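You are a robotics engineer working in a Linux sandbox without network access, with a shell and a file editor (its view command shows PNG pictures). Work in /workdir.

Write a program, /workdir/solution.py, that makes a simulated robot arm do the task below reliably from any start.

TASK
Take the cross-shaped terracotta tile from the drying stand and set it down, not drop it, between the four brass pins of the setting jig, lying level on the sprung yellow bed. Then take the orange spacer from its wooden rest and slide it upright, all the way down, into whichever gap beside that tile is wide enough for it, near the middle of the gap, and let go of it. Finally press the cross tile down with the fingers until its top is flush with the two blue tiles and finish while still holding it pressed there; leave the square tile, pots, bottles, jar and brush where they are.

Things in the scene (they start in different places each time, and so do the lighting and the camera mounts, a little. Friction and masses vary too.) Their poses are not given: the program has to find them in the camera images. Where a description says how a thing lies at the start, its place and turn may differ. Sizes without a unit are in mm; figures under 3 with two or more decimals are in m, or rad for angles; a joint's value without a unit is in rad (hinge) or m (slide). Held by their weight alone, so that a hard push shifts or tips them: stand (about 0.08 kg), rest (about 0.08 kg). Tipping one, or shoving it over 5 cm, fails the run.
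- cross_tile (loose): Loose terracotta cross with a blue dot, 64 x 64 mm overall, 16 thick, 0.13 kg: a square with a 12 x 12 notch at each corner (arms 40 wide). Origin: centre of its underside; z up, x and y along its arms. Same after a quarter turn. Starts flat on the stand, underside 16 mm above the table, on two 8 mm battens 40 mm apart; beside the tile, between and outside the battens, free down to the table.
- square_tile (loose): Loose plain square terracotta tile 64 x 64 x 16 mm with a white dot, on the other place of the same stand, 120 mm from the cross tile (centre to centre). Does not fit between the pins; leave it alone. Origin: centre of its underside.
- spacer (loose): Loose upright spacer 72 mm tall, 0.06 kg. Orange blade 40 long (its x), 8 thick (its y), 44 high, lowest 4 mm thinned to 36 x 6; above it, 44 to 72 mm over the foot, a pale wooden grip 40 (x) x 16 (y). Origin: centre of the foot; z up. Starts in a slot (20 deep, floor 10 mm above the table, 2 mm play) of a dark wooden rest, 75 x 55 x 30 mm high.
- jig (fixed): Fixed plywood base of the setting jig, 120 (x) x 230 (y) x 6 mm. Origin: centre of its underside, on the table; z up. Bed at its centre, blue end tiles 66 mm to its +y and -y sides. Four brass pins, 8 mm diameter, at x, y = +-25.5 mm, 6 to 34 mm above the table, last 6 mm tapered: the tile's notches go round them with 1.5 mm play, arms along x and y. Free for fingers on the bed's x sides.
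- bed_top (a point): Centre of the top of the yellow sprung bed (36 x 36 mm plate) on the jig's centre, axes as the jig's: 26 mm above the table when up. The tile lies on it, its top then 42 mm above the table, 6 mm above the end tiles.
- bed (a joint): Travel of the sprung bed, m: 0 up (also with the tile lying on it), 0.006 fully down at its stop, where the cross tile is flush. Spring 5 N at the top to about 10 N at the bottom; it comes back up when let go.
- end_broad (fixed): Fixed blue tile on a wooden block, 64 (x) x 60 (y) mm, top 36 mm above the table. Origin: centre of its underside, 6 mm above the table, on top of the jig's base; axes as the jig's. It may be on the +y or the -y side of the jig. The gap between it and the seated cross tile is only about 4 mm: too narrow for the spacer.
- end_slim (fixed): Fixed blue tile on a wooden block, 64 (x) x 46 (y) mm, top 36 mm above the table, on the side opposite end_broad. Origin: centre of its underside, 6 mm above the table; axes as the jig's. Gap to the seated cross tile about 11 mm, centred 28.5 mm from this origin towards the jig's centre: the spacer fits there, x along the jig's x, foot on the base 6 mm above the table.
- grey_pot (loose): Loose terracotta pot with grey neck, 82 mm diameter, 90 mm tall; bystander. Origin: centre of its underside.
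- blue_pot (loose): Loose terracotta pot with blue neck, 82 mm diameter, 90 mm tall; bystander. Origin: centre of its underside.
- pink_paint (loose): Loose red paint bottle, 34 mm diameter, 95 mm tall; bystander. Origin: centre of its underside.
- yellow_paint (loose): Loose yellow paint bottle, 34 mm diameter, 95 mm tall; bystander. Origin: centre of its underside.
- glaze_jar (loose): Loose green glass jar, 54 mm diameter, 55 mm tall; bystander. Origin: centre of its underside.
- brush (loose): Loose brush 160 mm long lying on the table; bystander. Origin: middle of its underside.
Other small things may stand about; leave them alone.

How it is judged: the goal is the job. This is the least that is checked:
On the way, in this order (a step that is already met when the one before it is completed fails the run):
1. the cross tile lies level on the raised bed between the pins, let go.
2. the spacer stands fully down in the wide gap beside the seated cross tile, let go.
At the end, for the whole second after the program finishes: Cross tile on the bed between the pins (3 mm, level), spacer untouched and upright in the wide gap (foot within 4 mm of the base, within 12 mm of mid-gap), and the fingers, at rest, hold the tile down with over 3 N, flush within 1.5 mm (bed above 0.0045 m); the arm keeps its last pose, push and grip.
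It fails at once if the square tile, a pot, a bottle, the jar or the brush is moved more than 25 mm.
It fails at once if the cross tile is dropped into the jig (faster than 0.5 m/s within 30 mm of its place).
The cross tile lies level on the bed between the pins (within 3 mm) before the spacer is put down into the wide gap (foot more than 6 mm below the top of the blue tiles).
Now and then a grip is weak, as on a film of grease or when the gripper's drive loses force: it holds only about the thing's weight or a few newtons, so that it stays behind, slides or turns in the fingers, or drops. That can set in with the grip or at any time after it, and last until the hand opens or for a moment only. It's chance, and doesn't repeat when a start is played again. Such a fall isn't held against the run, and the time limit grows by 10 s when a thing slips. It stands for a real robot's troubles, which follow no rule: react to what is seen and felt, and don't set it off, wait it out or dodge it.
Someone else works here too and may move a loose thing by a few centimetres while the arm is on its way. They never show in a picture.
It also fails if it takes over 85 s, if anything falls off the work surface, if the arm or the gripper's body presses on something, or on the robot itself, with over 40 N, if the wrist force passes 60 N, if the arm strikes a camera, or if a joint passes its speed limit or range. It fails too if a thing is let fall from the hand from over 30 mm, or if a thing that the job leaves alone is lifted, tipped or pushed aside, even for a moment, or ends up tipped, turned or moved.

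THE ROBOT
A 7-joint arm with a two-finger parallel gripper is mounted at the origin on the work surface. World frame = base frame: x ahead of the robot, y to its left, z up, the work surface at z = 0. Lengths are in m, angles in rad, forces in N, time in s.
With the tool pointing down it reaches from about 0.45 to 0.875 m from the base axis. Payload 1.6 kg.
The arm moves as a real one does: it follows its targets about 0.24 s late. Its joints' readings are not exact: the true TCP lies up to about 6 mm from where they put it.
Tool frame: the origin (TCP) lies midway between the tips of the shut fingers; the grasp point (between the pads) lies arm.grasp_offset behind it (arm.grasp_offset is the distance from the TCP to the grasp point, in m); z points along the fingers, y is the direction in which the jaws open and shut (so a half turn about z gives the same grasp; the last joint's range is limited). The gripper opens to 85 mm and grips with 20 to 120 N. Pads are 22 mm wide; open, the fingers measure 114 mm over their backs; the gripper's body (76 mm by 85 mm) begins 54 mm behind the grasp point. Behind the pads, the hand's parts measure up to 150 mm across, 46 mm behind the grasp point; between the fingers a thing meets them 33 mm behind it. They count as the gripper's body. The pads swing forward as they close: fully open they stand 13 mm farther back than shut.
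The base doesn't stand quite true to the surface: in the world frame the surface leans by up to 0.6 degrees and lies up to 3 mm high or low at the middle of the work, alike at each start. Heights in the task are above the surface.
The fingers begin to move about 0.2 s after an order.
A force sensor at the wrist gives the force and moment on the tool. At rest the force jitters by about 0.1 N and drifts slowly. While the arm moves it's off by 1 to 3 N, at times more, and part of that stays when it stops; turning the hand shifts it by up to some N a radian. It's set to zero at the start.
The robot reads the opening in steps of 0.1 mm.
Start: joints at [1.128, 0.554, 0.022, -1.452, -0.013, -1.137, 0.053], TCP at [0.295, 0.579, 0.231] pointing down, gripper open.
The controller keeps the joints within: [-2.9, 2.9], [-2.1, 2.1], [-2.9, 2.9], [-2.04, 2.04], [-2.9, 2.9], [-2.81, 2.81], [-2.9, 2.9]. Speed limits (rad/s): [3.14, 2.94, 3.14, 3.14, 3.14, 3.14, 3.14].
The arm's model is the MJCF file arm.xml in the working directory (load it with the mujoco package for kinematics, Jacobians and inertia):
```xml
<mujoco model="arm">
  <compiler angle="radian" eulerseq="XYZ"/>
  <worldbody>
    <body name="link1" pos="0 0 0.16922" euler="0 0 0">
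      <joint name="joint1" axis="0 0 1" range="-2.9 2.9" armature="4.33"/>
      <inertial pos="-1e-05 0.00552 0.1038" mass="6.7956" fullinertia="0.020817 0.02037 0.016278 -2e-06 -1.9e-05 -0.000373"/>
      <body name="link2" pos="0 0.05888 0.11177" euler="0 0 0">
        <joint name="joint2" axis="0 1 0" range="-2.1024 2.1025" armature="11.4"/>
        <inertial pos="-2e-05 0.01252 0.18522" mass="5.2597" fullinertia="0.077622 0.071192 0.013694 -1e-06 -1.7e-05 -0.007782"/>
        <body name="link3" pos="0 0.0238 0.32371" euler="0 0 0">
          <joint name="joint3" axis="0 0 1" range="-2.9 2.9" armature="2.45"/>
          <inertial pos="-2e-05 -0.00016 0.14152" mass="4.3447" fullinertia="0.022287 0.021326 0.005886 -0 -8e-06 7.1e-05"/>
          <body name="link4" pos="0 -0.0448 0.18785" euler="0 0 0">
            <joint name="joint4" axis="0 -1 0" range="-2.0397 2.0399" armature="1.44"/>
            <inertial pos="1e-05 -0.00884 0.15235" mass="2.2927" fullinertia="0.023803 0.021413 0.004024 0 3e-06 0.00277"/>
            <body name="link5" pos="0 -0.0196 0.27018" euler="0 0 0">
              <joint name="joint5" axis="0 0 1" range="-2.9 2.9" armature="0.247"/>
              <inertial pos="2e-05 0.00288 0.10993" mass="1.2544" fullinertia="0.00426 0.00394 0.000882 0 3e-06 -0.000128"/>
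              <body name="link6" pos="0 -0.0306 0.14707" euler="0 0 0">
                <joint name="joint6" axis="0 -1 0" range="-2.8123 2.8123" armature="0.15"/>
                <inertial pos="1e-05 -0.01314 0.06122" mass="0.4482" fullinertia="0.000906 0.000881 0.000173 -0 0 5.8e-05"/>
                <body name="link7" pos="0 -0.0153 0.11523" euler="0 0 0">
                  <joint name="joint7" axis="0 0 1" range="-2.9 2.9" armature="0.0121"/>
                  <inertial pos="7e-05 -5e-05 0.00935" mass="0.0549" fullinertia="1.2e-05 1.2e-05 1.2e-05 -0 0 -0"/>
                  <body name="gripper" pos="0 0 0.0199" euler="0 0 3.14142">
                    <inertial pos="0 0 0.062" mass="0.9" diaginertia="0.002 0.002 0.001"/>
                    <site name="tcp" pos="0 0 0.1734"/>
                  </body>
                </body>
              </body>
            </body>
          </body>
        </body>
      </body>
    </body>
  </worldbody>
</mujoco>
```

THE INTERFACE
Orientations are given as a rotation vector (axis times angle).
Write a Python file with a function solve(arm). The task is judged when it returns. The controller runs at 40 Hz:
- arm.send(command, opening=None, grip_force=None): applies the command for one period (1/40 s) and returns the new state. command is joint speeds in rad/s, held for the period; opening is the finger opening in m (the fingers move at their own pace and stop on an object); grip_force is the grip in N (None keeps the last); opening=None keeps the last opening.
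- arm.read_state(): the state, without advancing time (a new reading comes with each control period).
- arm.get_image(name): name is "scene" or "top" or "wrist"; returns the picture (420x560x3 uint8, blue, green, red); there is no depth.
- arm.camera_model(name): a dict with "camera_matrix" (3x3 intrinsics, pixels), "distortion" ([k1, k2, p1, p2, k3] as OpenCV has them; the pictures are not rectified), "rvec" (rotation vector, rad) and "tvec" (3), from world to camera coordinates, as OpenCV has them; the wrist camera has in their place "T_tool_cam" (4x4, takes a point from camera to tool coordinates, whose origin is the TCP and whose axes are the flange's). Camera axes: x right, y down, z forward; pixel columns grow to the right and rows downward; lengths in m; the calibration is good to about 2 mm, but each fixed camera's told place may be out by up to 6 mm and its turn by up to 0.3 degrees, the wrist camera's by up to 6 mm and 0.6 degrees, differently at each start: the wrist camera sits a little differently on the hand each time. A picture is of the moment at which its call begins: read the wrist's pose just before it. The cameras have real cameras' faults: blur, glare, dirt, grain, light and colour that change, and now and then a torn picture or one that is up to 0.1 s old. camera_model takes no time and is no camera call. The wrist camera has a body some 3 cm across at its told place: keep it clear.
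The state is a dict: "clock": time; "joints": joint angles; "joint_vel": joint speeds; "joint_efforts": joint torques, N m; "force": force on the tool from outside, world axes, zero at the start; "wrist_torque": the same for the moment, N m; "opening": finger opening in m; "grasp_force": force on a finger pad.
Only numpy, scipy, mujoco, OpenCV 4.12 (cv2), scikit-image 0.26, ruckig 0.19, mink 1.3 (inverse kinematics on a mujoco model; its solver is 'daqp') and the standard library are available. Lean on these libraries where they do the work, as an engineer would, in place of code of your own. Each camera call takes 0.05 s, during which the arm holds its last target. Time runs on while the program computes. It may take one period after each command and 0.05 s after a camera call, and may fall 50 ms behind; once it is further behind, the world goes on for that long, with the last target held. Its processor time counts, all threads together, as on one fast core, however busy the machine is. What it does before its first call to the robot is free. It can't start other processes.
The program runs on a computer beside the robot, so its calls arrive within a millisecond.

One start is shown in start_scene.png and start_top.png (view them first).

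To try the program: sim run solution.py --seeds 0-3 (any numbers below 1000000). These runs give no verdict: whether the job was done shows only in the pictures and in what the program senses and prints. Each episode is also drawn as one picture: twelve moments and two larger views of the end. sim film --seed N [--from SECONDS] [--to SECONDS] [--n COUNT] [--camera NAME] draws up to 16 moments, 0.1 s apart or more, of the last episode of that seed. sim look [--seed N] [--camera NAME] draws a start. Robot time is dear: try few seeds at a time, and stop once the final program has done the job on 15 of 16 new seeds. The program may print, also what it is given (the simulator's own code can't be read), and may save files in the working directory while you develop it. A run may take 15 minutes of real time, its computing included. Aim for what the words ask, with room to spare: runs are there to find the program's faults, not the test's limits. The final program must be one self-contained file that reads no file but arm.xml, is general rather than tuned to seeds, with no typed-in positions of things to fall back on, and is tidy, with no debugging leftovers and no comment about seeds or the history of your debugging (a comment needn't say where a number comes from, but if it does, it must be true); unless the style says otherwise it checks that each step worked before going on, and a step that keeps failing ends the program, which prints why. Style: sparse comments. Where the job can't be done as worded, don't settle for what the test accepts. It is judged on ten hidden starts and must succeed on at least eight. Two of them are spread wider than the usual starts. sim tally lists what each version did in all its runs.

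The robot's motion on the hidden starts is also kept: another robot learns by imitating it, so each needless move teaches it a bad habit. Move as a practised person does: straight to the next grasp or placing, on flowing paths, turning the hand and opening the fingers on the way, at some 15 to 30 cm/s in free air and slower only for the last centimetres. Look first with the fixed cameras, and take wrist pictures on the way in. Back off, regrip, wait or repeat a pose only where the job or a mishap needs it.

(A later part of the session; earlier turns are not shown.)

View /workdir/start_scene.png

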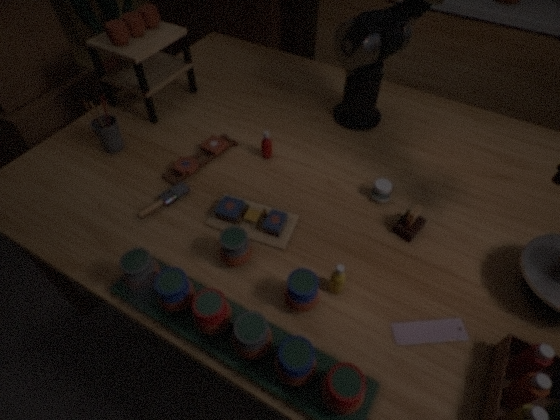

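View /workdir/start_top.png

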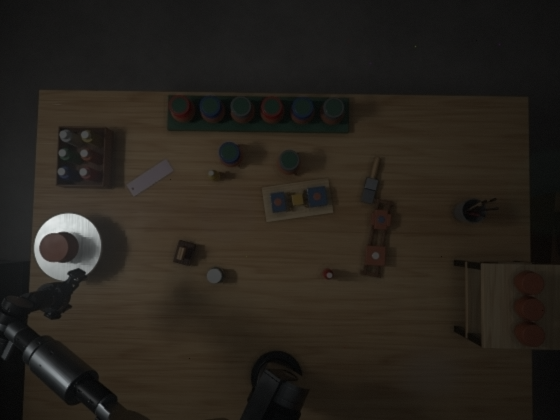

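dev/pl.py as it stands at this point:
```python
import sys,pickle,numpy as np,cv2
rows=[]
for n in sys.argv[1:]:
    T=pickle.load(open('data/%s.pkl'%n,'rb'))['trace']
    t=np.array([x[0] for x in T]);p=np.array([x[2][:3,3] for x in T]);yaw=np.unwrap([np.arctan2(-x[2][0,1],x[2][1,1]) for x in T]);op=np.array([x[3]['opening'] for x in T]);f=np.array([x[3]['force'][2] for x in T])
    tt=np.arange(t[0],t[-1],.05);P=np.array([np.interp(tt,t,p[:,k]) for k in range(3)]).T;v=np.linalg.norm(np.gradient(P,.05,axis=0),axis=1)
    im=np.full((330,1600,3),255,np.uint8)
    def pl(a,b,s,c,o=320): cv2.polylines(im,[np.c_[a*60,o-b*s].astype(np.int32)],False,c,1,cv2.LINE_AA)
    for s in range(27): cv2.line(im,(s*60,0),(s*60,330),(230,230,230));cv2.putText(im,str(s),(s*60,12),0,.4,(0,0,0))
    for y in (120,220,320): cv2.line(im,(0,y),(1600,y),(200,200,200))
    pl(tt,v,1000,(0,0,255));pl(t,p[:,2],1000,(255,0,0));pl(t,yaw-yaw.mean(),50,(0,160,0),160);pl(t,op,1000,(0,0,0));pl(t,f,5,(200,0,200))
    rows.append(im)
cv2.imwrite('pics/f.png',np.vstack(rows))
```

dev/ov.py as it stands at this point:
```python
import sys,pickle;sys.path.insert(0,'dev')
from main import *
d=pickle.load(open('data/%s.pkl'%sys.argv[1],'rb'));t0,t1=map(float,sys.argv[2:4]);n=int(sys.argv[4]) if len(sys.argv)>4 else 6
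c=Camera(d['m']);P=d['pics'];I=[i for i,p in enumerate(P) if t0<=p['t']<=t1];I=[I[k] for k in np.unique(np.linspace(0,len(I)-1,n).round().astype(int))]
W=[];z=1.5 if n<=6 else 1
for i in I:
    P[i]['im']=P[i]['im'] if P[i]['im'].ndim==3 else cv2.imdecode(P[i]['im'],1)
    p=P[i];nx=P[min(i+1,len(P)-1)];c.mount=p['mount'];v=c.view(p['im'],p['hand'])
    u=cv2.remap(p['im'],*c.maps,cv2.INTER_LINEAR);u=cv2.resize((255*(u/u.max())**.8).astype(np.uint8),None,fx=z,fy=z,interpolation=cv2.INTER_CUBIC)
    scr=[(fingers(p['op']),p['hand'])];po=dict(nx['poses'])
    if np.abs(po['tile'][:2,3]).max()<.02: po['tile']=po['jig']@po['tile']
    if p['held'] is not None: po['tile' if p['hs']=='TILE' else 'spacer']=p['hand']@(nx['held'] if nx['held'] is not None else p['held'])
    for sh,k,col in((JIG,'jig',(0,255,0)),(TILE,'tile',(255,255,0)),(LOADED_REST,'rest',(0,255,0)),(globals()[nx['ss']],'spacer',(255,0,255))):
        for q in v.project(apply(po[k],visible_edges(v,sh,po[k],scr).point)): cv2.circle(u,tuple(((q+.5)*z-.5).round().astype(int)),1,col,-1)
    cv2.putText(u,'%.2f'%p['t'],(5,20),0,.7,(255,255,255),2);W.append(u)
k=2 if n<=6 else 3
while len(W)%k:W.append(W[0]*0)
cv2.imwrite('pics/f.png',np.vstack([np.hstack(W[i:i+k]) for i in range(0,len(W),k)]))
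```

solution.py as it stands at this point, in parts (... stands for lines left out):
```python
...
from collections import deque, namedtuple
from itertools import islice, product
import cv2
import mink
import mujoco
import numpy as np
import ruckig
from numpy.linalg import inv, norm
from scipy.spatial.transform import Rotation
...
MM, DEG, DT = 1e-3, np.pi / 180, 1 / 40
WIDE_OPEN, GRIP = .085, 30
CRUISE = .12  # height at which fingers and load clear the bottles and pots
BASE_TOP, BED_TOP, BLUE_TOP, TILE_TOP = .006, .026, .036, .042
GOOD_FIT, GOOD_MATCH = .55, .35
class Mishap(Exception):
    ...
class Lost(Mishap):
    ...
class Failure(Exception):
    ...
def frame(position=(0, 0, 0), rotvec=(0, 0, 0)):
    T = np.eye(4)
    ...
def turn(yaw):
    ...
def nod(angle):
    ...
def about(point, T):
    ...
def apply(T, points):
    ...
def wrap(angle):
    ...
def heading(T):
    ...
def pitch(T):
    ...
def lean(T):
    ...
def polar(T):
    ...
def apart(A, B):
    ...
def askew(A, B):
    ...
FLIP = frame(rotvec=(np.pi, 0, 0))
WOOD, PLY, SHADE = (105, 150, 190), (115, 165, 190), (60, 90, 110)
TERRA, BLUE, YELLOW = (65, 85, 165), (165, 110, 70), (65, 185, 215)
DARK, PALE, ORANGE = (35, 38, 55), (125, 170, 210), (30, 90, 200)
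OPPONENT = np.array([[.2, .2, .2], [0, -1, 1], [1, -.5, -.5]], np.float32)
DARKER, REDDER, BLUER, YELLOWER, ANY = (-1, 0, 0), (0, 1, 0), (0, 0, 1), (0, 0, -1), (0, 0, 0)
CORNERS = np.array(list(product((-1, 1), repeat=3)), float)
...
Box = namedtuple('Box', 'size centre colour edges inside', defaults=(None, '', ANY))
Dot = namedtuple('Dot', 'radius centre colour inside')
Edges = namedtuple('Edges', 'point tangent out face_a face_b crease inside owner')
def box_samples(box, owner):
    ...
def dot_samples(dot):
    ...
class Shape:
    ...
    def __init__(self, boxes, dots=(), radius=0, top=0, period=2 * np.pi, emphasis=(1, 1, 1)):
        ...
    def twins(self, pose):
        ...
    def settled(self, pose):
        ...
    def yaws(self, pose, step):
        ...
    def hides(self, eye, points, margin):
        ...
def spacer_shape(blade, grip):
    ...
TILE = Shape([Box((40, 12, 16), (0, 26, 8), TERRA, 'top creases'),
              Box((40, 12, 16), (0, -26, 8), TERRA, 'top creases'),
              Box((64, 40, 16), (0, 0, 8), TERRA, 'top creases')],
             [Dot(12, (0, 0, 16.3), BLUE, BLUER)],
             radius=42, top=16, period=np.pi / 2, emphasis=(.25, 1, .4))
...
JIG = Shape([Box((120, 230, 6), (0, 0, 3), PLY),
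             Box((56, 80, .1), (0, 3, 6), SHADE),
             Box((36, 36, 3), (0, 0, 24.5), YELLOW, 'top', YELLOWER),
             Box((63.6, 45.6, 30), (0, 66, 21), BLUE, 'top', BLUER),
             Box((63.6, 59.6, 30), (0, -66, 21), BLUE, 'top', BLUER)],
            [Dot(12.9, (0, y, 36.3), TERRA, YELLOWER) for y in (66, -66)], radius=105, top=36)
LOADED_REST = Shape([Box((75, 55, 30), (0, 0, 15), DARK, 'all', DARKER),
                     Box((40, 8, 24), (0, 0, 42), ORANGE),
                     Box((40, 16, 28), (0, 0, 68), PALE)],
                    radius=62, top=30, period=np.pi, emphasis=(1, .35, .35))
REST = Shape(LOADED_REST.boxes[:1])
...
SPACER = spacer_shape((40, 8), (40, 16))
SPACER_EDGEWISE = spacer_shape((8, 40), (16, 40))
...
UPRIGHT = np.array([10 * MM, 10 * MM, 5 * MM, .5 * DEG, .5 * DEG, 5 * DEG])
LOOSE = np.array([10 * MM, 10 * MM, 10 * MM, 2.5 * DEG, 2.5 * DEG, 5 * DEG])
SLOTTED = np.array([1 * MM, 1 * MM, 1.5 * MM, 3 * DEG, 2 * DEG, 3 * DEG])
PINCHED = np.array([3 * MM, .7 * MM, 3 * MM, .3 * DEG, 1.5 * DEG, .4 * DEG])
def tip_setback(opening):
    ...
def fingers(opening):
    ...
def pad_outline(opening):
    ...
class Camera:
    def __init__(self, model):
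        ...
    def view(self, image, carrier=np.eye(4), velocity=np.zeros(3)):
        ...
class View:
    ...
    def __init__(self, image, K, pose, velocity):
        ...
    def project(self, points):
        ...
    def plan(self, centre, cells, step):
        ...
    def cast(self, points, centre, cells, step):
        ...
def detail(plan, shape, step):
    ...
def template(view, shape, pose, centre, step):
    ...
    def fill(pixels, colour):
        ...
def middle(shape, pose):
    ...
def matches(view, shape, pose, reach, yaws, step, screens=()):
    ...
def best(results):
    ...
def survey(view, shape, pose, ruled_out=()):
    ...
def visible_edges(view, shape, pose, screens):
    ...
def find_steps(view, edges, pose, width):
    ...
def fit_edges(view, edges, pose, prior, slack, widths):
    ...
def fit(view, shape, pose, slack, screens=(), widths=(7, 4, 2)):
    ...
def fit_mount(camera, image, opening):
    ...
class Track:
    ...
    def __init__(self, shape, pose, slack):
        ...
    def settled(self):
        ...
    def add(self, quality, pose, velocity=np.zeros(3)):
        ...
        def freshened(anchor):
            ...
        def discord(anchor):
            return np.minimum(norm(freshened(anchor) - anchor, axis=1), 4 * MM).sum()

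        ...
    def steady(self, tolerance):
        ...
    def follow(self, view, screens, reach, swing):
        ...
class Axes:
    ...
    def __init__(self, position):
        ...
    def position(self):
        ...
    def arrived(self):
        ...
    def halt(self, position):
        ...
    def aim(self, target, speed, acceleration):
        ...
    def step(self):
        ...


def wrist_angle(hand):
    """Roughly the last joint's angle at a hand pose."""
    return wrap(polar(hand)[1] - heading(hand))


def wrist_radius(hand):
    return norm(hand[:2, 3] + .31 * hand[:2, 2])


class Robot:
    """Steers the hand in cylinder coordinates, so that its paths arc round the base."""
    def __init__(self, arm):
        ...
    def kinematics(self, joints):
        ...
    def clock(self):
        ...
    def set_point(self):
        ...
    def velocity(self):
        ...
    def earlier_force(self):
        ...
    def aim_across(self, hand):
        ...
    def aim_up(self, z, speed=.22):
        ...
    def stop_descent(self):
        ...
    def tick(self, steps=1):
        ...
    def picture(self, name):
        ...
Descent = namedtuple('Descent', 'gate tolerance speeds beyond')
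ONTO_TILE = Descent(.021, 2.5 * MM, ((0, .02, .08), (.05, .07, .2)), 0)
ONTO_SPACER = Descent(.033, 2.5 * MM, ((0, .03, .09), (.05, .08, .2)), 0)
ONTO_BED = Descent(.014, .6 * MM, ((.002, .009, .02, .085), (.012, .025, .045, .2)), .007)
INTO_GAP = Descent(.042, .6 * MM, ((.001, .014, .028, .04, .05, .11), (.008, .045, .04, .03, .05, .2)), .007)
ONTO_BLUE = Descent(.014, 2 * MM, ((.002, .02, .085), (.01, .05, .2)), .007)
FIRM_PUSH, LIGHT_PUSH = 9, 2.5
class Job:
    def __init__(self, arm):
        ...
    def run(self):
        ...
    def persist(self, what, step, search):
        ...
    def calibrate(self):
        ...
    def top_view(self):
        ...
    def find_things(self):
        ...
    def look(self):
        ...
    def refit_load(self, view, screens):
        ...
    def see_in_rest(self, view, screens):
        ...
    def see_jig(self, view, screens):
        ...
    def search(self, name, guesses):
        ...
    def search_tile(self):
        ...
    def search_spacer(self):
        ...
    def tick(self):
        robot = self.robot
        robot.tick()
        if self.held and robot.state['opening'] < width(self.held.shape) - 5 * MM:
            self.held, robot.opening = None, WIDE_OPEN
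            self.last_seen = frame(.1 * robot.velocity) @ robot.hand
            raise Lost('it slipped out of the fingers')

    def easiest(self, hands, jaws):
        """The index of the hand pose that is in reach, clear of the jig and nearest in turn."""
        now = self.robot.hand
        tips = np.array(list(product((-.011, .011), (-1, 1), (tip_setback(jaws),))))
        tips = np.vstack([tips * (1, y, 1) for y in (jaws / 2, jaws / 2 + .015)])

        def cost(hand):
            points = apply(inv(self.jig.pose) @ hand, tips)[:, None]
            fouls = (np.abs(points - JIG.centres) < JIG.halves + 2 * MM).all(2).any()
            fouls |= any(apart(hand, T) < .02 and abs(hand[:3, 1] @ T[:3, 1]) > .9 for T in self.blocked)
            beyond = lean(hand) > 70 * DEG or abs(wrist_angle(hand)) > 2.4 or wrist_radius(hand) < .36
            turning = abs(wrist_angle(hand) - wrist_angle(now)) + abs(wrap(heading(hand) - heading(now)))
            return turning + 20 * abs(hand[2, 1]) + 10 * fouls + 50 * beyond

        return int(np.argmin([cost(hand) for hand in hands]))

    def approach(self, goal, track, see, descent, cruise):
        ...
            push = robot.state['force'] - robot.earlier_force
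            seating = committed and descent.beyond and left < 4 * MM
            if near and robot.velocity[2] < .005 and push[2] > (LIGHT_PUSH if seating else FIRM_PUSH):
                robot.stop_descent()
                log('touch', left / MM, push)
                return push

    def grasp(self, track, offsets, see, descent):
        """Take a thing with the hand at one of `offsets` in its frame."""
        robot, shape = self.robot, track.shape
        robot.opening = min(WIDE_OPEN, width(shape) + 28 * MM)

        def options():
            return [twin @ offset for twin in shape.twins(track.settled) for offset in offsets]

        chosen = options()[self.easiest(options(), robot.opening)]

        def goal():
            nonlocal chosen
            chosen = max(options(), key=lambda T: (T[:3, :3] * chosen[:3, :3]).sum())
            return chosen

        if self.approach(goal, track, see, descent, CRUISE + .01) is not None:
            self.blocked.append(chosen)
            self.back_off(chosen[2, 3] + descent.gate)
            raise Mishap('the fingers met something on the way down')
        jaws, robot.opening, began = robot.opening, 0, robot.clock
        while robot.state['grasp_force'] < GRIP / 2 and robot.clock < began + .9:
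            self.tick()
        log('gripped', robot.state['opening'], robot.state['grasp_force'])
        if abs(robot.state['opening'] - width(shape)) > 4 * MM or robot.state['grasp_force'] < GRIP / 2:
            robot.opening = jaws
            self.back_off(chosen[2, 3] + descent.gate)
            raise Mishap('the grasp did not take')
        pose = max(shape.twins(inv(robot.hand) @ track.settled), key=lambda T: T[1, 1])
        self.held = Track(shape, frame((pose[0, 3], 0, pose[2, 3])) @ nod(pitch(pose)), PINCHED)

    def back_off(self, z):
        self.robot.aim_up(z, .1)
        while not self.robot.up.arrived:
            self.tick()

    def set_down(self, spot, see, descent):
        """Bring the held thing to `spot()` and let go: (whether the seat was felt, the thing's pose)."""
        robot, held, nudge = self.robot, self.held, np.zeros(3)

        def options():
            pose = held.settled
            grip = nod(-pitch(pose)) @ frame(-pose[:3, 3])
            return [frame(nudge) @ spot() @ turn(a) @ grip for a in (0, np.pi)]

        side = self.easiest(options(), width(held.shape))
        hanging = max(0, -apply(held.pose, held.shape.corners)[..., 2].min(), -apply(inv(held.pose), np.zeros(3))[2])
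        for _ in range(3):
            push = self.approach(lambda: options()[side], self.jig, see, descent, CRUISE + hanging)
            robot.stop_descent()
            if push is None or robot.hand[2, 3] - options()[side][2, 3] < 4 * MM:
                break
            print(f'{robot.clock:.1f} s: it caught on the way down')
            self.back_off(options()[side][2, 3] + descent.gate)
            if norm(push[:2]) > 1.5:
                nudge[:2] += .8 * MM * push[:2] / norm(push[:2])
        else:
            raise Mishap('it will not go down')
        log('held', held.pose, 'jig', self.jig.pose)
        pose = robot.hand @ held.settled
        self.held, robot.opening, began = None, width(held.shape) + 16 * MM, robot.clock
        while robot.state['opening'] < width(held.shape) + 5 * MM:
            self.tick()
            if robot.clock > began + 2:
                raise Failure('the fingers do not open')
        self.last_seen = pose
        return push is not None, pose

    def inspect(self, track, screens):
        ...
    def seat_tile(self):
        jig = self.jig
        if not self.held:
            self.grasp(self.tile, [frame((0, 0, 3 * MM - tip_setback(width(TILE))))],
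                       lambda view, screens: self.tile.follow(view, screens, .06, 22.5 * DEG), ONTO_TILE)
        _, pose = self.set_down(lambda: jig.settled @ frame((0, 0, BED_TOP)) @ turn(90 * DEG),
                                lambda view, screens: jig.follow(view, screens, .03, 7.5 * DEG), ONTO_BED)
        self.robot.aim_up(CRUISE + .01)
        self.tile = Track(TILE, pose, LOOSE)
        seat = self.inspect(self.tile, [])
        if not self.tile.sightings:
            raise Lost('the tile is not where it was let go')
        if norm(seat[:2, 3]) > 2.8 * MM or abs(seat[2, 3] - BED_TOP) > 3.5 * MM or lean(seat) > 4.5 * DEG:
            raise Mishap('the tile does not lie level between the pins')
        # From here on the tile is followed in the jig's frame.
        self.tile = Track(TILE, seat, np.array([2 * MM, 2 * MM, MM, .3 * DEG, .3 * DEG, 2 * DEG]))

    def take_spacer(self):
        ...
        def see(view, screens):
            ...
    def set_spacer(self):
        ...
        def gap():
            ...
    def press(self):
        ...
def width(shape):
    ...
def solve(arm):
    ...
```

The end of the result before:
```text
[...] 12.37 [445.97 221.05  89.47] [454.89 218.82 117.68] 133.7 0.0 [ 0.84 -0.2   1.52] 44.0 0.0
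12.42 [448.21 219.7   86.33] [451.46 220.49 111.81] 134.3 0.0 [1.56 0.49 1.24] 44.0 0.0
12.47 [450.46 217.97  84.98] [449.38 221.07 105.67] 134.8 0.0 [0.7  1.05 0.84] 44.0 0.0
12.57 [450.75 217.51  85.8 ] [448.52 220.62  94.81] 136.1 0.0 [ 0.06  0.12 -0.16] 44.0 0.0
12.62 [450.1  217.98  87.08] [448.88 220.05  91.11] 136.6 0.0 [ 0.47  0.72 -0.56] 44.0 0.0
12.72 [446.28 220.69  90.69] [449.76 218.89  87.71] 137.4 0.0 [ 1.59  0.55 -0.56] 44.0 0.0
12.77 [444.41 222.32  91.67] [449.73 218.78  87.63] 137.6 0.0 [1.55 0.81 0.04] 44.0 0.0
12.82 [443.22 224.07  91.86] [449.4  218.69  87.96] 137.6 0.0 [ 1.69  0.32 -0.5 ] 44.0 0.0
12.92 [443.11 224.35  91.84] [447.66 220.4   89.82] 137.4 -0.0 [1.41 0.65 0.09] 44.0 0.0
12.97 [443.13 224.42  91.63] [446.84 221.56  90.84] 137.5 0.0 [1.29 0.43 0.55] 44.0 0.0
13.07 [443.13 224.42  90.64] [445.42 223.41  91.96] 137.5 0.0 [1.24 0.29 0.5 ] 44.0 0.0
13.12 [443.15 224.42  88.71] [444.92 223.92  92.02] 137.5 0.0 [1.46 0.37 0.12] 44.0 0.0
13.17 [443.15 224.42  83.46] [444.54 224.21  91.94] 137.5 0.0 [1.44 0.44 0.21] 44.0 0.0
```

```bash
cd /workdir && cp dev/main.py dev/main_old.py && python - <<'E'
s=open('dev/main.py').read()
def rep(a,b):
    global s
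    assert s.count(a)==1,(s.count(a),a)
    s=s.replace(a,b)
rep("""            return np.minimum(norm(freshened(anchor) - anchor, axis=1), 4 * MM).sum()
""","""            fresh = freshened(anchor)
            doubt = norm(fresh - anchor, axis=1) + np.minimum(norm(fresh - points, axis=1), 1.5 * MM)
            return np.minimum(doubt, 4 * MM) @ .8 ** np.arange(len(points))
""")
rep("""        self.expected, self.rises = self.pose, deque([0, 0], maxlen=3)
""","""        self.expected, self.rises = self.pose, deque([0, 0], maxlen=3)
""")
rep("""            if not -2 * MM < np.median(self.rises) < 5 * MM:
                self.pose = self.expected = self.expected @ frame((0, 0, np.median(self.rises)))
""","""            slide = min(np.median(self.rises), self.level - self.expected[2, 3])
            if abs(slide) > 2 * MM:
                self.pose = self.expected = self.expected @ frame((0, 0, slide))
""")
rep('''def wrist_radius(hand):''','''def turning(hand, onward):
    """The least turning of the wrist that takes it on through the `onward` poses, each either way round."""
    choices = [[a for a in wrist_angle(T) + np.pi * np.arange(-1, 2) if abs(a) < WRIST_RANGE] for T in onward]
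    return min(np.abs(np.diff(route)).sum() for route in product([wrist_angle(hand)], *choices))


def wrist_radius(hand):''')
rep("WIDE_OPEN, GRIP = .085, 22","WIDE_OPEN, GRIP, WRIST_RANGE = .085, 22, 2.4")
rep('''    def easiest(self, hands, jaws):
        """The index of the hand pose that is in reach, clear of the jig and nearest in turn."""''','''    def easiest(self, hands, jaws, onward=()):
        """The index of the hand pose that is in reach, clear of the jig and takes the least turning."""''')
rep("abs(wrist_angle(hand)) > 2.4 or","abs(wrist_angle(hand)) > WRIST_RANGE or")
rep("""            turning = abs(wrist_angle(hand) - wrist_angle(now)) + abs(wrap(heading(hand) - heading(now)))
            return turning + 20""","""            effort = abs(wrist_angle(hand) - wrist_angle(now)) + abs(wrap(heading(hand) - heading(now)))
            return effort + 1.5 * turning(hand, onward) + 20""")
rep("def grasp(self, track, offsets, see, descent):","def grasp(self, track, offsets, see, descent, onward=()):")
rep("self.easiest(options(), robot.opening)]","self.easiest(options(), robot.opening, onward)]")
rep("def set_down(self, spot, see, descent):","def set_down(self, spot, see, descent, onward=()):")
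rep("self.easiest(options(), width(held.shape))","self.easiest(options(), width(held.shape), onward)")
a=s.index("        jig = self.jig\n        if not self.held:"); b=s.index("        self.robot.aim_up(CRUISE + .01)\n        self.tile = tile")
s=s[:a]+'''        jig, onward = self.jig, [self.spacer.pose, self.jig.pose]

        def bed():
            return jig.settled @ frame((0, 0, BED_TOP)) @ turn(90 * DEG)

        if not self.held:
            self.grasp(self.tile, [frame((0, 0, 3 * MM - tip_setback(width(TILE))))],
                       lambda view, screens: self.tile.follow(view, screens, .06, 22.5 * DEG),
                       ONTO_TILE, [bed(), *onward])
        _, pose = self.set_down(bed, lambda view, screens: jig.follow(view, screens, .03, 7.5 * DEG), ONTO_BED, onward)
'''+s[b:]
a=s.index("        pose = self.spacer.pose\n        if lean(pose) < 45"); b=s.index("    def regrip_spacer")
s=s[:a]+'''        pose = self.spacer.pose
        if lean(pose) < 45 * DEG:
            self.grasp(self.spacer, [frame((0, 0, 47 * MM))], self.see_spacer, ONTO_SPACER, [self.jig.pose])
        else:
            grip_away = abs(wrap(polar(pose)[1] - np.arctan2(pose[1, 2], pose[0, 2]))) < 2.2
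            offsets = [frame((side * 5 * MM, 0, .055)) @ nod(-side * 90 * DEG) for side in (1, -1)]
            self.grasp(self.spacer, offsets[:1] if grip_away else offsets, self.see_spacer, ONTO_SPACER)

'''+s[b:]
open('dev/main.py','w').write(s)
E
cat > dev/t15.py <<'E'
import sys,pickle,glob,re;sys.path.insert(0,'dev')
import main as M, main_old as O
from main import *
M.log=O.log=lambda*a:0
E={M:[],O:[]}
for f in sorted(glob.glob('data/r2[2-9]*.pkl')):
    try: T=pickle.load(open(f,'rb'))['trace']
    except Exception: continue
    t=np.array([x[0] for x in T]);p=np.array([x[2][:3,3] for x in T]);V=np.gradient(p,t,axis=0)
    seqs={};g=0
    for l in open(f[:-3]+'txt'):
        w=l.split()
        if w[1] in('gripped','inspect'):g+=1
        if w[1]=='MISHAP':break
        if w[1]=='see' and (g,w[2]) in((0,'TILE'),(1,'JIG'),(2,'SPACER'),(3,'JIG')) and '[' in l:
            x=np.array(l[l.index('[')+1:l.index(']')].split(),float);P=frame(x[:3]*1e-3);P[:3,:3]=Rotation.from_euler('xyz',x[3:],degrees=True).as_matrix()
            seqs.setdefault((g,w[2]),[]).append((float(w[3]),P,V[np.abs(t-float(w[0])).argmin()]))
    for (g,n),S in seqs.items():
        for m in E:
            tr=m.Track(getattr(m,n),S[-1][1]@frame((.005,.004,0)),UPRIGHT);H=[]
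            for a in S:
                if tr.add(*a):H.append(apply(tr.pose,tr.shape.pivot))
            if len(H)>3:E[m]+=list(norm(np.array(H)-H[-1],axis=1)[1:8]*1e3)
for m in E:e=np.array(E[m]);print(m.__name__,len(e),e.mean(),(e>3).mean(),(e>6).mean(),e.max())
E
python dev/t15.py
```

```text
main 963 34.76064516395623 0.11941848390446522 0.07580477673935618 633.4964588929606
main_old 963 1.1479364515102 0.06334371754932502 0.017653167185877467 17.603916807575317
```

```bash
cd /workdir && sed -i "s/    for (g,n),S in seqs.items():/    for (g,n),S in seqs.items():\n        if np.ptp([a[1][0,3] for a in S])>.2: print('mixed frames',f,g,n);continue/" dev/t15.py && python dev/t15.py | tail -5
```

```text
mixed frames data/r22223178523.pkl 2 SPACER
mixed frames data/r22227598692.pkl 2 SPACER
mixed frames data/r22228274210.pkl 2 SPACER
main 894 1.068425956011151 0.06152125279642058 0.0145413870246085 17.430837116487666
main_old 894 1.1568187556200826 0.06375838926174497 0.01901565995525727 17.603916807575317
```

```bash
cd /workdir && (cat dev/main.py dev/hooks.py dev/drop.py; cat <<'E'
WHAT='spacer'; WHEN=lambda j,t: t>0.05
_ft=Job.find_things
def _moved(self):
    _ft(self)
    a=np.random.default_rng().uniform(0,6.28,2)
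    for ts,b in(((self.tile,),a[0]),((self.socket,self.spacer),a[1])):
        for t in ts: t.pose=frame((.045*np.cos(b),.045*np.sin(b),0))@t.pose@turn(15*DEG)
Job.find_things=_moved
E
) > dev/rund.py && sim run dev/rund.py --seeds 35-37 2>&1 | cut -c1-150 | tee /tmp/o.txt; python dev/pl.py $(grep -o "r[0-9]\{11\}" /tmp/o.txt)
```

View /workdir/pics/f.png

```text
seed 35: ran (24.72 s, 0.57 s of it while the program computed)
  peaks (forces smoothed over 0.04 s; joint_speed as a share of its limit): {'wrist_N': 40.84, 'joint_speed': 0.48}
  printed:
    done: the tile is held flush
    r24592325161
     11.00 touch 0.102 [ 0.11 -0.26  4.82]
     11.45 inspect [-0.07 -0.21 25.78  0.63  0.48 89.6 ]
     15.93 DROP [456.52 306.36  43.29   0.08  -0.02 -31.72]
     20.12 touch 7.964 [-3.37  2.17 30.54]
     20.38 inspect [  -0.28   39.59   13.57   -0.18   -0.16 -180.  ] True
     22.55 touch 0.134 3.104
     23.30 pressing 22.047 6.049
seed 36: ran (32.03 s, 0.38 s of it while the program computed)
  peaks (forces smoothed over 0.04 s; joint_speed as a share of its limit): {'wrist_N': 19.63, 'joint_speed': 0.65}
  printed:
    7.6 s, trying to seat the tile: it slipped out of the fingers
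    19.6 s, trying to set the spacer: it slipped out of the fingers
    done: the tile is held flush
    r24616412453
      7.62 MISHAP it slipped out of the fingers
      8.37 search TILE 0.913 0.997 [ 594.34 -390.97   11.25    0.89    0.07   -3.08]
     14.57 touch 0.024 [-0.25  0.48  4.68]
     15.02 inspect [ -0.07  -0.96  26.69  -0.2    0.09 -90.07]
     19.14 DROP [393.35 214.03  57.83   0.06  -0.05 -13.77]
     19.62 MISHAP it slipped out of the fingers
     20.47 search LOADED_REST 0.693 [393.05 215.6   -0.53   0.     0.   170.  ]
     27.49 touch 0.441 [-1.05  0.67  7.15]
     27.74 inspect [ 0.04 36.78  6.33  0.   -0.03  0.06] True
     29.92 touch 0.764 3.569
     30.64 pressing 17.986 5.990
seed 37: ran (27.16 s, 0.33 s of it while the program computed)
  peaks (forces smoothed over 0.04 s; joint_speed as a share of its limit): {'wrist_N': 23.59, 'joint_speed': 0.64}
  printed:
    14.9 s, trying to set the spacer: it slipped out of the fingers
    done: the tile is held flush
    r24593934182
     10.19 touch -1.078 [-0.51  0.2   4.61]
     10.64 inspect [-0.38  0.57 25.78 -0.02  0.35 90.04]
     14.39 DROP [411.72 238.77  58.25   0.06  -0.08   3.19]
     14.87 MISHAP it slipped out of the fingers
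     15.72 search LOADED_REST 0.663 [413.96 240.4   -0.82   0.     0.     0.  ]
     22.62 touch 0.422 [-1.33  0.34  7.82]
     22.87 inspect [ 0.05 38.03  6.26 -0.   -0.05  0.03] True
     25.04 touch 0.732 3.844
     25.79 pressing 22.226 6.069
seed 35 drawn, picture: /workdir/pics/film_63_35.png
seed 36 drawn, picture: /workdir/pics/film_63_36.png
seed 37 drawn, picture: /workdir/pics/film_63_37.png
3 run
```

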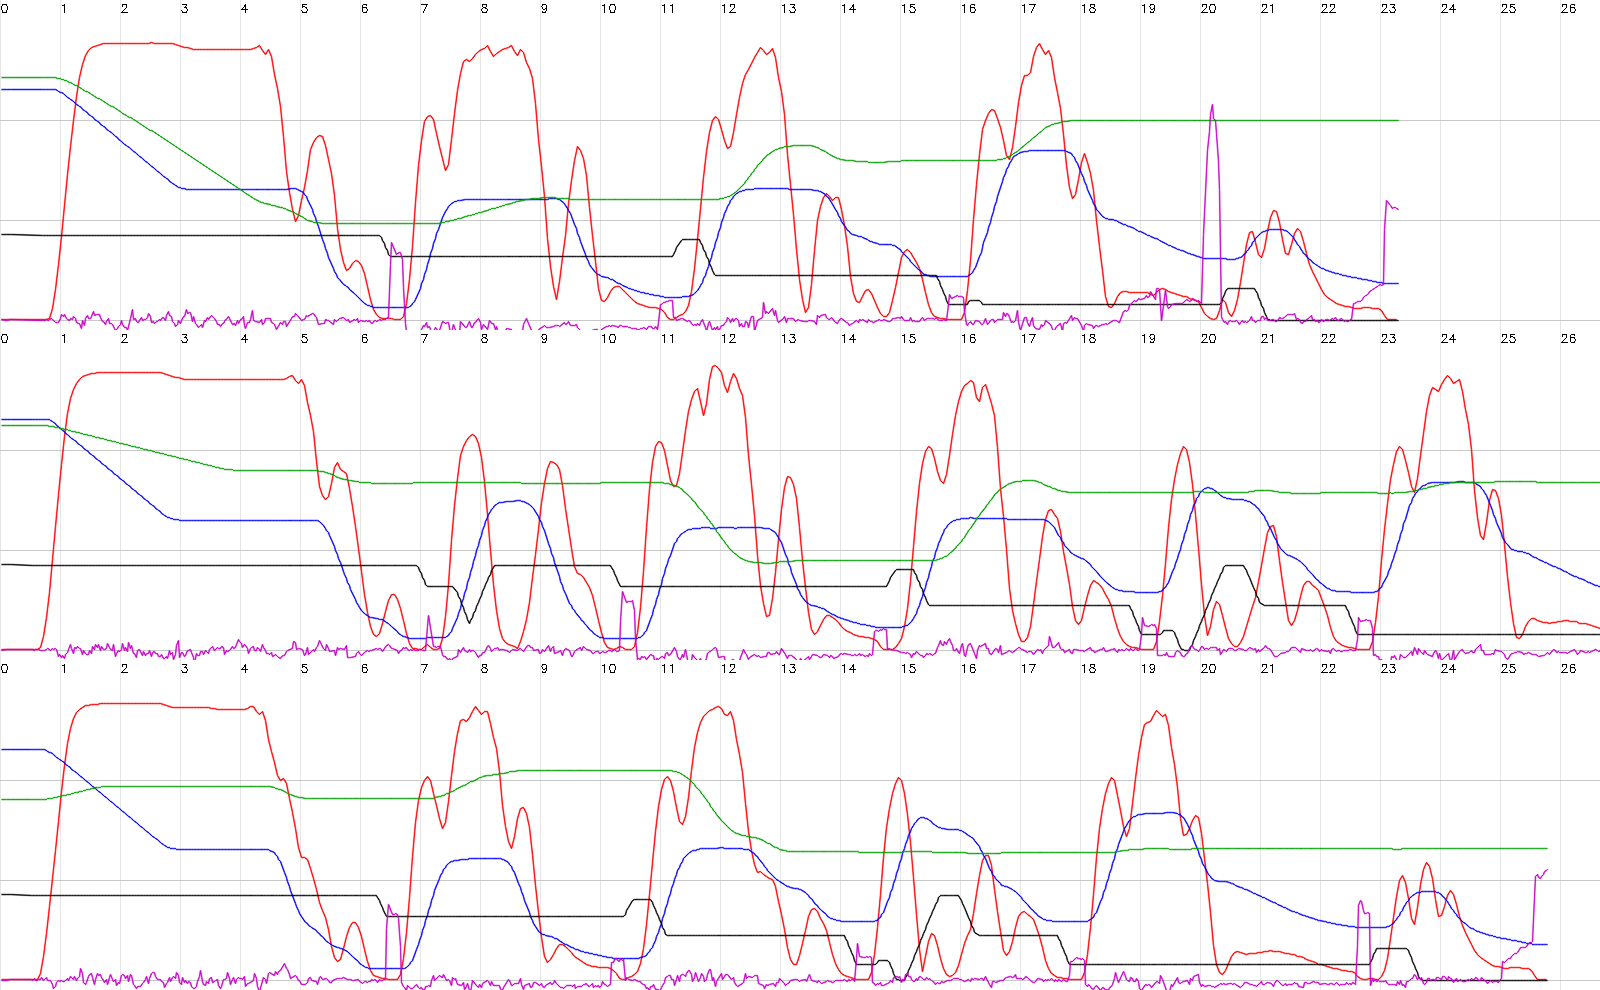

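```bash
cd /workdir && awk '$1>12 && $1<20.5' data/r24592325161.txt | grep -v "see TILE\|see JIG" | cut -c1-110; python dev/ov.py r24592325161 13.2 18.6 9
```

View /workdir/pics/f.png

```text
 12.62 match LOADED_REST 0.362 [458.65 297.88   0.     0.     0.   172.5 ]
 12.62 see LOADED_REST 0.342 [455.05 302.5   -3.36  -0.02  -0.01 175.18]
 12.80 match LOADED_REST 0.554 [456.15 312.88   0.     0.     0.   150.  ]
 12.80 see LOADED_REST 0.461 [451.89 306.39  -3.77   0.07  -0.   155.08]
 12.97 match LOADED_REST 0.529 [453.65 310.38   0.     0.     0.   142.5 ]
 12.97 see LOADED_REST 0.488 [451.48 309.98  -4.57   0.06   0.02 147.52]
 13.15 match LOADED_REST 0.524 [453.65 307.88   0.     0.     0.   150.  ]
 13.15 see LOADED_REST 0.614 [454.31 304.32  -8.2    0.16  -0.08 149.  ]
 13.15 see SPACER 0.467 [454.54 305.27   1.95  -0.16   0.31 146.52]
 13.32 match LOADED_REST 0.424 [451.89 306.87  -8.2    0.     0.   149.  ]
 13.32 see LOADED_REST 0.485 [458.15 307.32   4.15  -0.13  -0.04 149.1 ]
 13.50 match LOADED_REST 0.419 [451.89 306.87  -8.2    0.     0.   149.  ]
 13.50 see LOADED_REST 0.542 [453.98 302.93  -5.78  -0.06  -0.01 149.96]
 13.68 match LOADED_REST 0.490 [451.89 306.87  -8.2    0.     0.   149.  ]
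 13.68 see LOADED_REST 0.662 [454.54 304.97  -7.04   0.17   0.08 148.96]
 13.68 see SPACER 0.554 [455.04 306.07   3.05  -0.62  -0.25 147.5 ]
 13.85 match LOADED_REST 0.596 [451.97 302.22  -7.62   0.     0.   148.98]
 13.85 see LOADED_REST 0.637 [453.73 300.68  -5.68  -0.02  -0.24 146.33]
 13.85 see SPACER 0.693 [454.47 301.39   4.59  -1.03  -2.01 144.6 ]
 14.03 match LOADED_REST 0.188 [454.47 309.72  -7.62   0.     0.   148.98]
 14.03 see LOADED_REST 0.684 [453.74 305.99 -15.07   0.06  -0.26 148.46]
 14.03 see SPACER 0.608 [453.64 305.16  -4.99   1.84  -1.21 145.1 ]
 14.20 match LOADED_REST 0.162 [453.87 308.45 -15.07   0.     0.   148.46]
 14.20 see LOADED_REST 0.584 [454.65 305.86 -14.46   0.03   0.12 148.9 ]
 14.20 see SPACER 0.619 [455.2  306.03  -5.22   0.61  -0.74 148.05]
 14.38 match LOADED_REST 0.168 [454.24 308.43 -14.77   0.     0.   148.68]
 14.38 see LOADED_REST 0.526 [460.48 304.6   -0.58   0.02  -0.06 148.6 ]
 14.55 match LOADED_REST 0.167 [454.24 308.43 -14.77   0.     0.   148.68]
 14.55 see LOADED_REST 0.572 [454.7  305.98 -13.68  -0.02  -0.19 148.92]
 14.55 see SPACER 0.571 [455.35 306.01  -4.35   0.36  -1.29 148.45]
 14.72 match LOADED_REST 0.163 [454.61 308.42 -14.42   0.     0.   148.9 ]
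 14.72 see LOADED_REST 0.538 [454.77 305.88 -13.58  -0.04  -0.21 148.98]
 14.90 match LOADED_REST 0.168 [454.61 308.42 -14.42   0.     0.   148.9 ]
 14.90 see LOADED_REST 0.549 [454.79 305.75 -13.48  -0.03  -0.18 148.94]
 15.07 match LOADED_REST 0.166 [454.61 308.42 -14.42   0.     0.   148.9 ]
 15.07 see LOADED_REST 0.559 [455.17 305.21 -13.17  -0.     0.19 149.26]
 15.07 see SPACER 0.609 [455.63 305.25  -4.21   0.8   -0.93 148.39]
 15.25 match LOADED_REST 0.158 [454.71 308.49 -13.67   0.     0.   148.91]
 15.25 see LOADED_REST 0.480 [455.32 305.14 -11.79   0.02  -0.07 148.64]
 15.82 gripped 0.016 25.206
 15.85 rise 0.300 0.146 18.500
 15.85 see SPACER 0.446 [  0.6   -0.58 -47.7    0.04   0.63  -0.07]
 15.93 DROP [456.52 306.36  43.29   0.08  -0.02 -31.72]
 16.25 rise 0.887 0.150 15.000
 16.25 see SPACER 0.408 [  0.18  -0.4  -47.65  -0.1    0.05  -0.07]
 16.62 rise 0.471 0.188 0.000
 16.62 see SPACER 0.500 [  0.22  -0.1  -47.68   0.22   0.25  -0.01]
 17.00 rise 0.465 0.152 0.000
 17.00 see SPACER 0.532 [  0.44   0.49 -47.69  -0.16   0.42   0.06]
 17.25 rise 0.501 0.066 0.500
 17.25 see SPACER 0.483 [  0.44   0.54 -47.7   -0.08   0.46   0.08]
 17.25 match JIG 0.500 [ 480.63   71.33   -0.17    0.      0.   -166.45]
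 17.43 rise 0.556 0.038 1.000
 17.43 see SPACER 0.495 [  0.46   0.47 -47.7   -0.12   0.45   0.06]
 17.43 match JIG 0.508 [ 462.97   85.29   -1.41    0.      0.   -161.98]
 17.60 rise 0.588 0.034 1.000
 17.60 see SPACER 0.447 [  0.06  -0.47 -47.63   0.02  -0.05  -0.04]
 17.77 rise 0.585 0.030 1.000
 17.77 see SPACER 0.461 [  0.11   0.23 -47.65  -0.12   0.02   0.02]
 17.95 rise 0.579 0.039 1.000
 17.95 see SPACER 0.445 [  0.45  -0.76 -47.67  -0.09   0.48  -0.08]
 18.12 rise 0.538 0.039 1.000
 18.12 see SPACER 0.588 [  0.06  -0.52 -47.64  -0.05  -0.05  -0.05]
 18.30 rise 0.545 0.030 1.000
 18.30 see SPACER 0.517 [  0.47  -0.45 -47.69   0.08   0.46  -0.03]
 18.48 rise 0.507 0.028 1.000
 18.48 see SPACER 0.428 [  0.17  -0.38 -47.65   0.06   0.01  -0.04]
 18.65 rise 0.538 0.021 1.500
 18.65 see SPACER 0.526 [  0.52  -0.49 -47.7    0.08   0.45  -0.03]
 18.82 rise 0.533 0.030 3.500
 18.82 see SPACER 0.528 [  0.29  -0.55 -47.65  -0.     0.07  -0.08]
 19.00 rise 0.557 0.031 3.500
 19.00 see SPACER 0.526 [  0.36  -0.49 -47.66   0.05  -0.01  -0.07]
 19.18 rise 0.528 0.025 3.500
 19.18 see SPACER 0.581 [  0.32   0.37 -47.68  -0.21   0.01   0.04]
 19.35 rise 0.520 0.036 3.500
 19.35 see SPACER 0.259 [  0.31   0.08 -47.66  -0.01   0.02  -0.01]
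 19.52 rise 0.514 0.033 3.000
 19.52 see SPACER 0.363 [  0.24  -0.08 -47.66   0.     0.05  -0.03]
 19.70 rise 0.551 0.039 3.000
 19.70 see SPACER 0.398 [  0.07   0.62 -47.65  -0.07   0.15   0.07]
 19.88 rise 0.544 0.042 3.000
 19.88 see SPACER 0.370 [  0.17  -0.44 -47.66   0.13   0.08  -0.06]
 20.05 rise 0.513 0.012 3.500
 20.05 see SPACER 0.464 [  0.27  -0.59 -47.66   0.03   0.01  -0.07]
 20.12 touch 7.964 [-3.37  2.17 30.54]
 20.12 held [  0.33  -0.53 -47.66   0.01   0.01  -0.07] jig [ 464.91   86.52    0.56   -0.2    -0.08 -166.29]
 20.38 inspect [  -0.28   39.59   13.57   -0.18   -0.16 -180.  ] True
```

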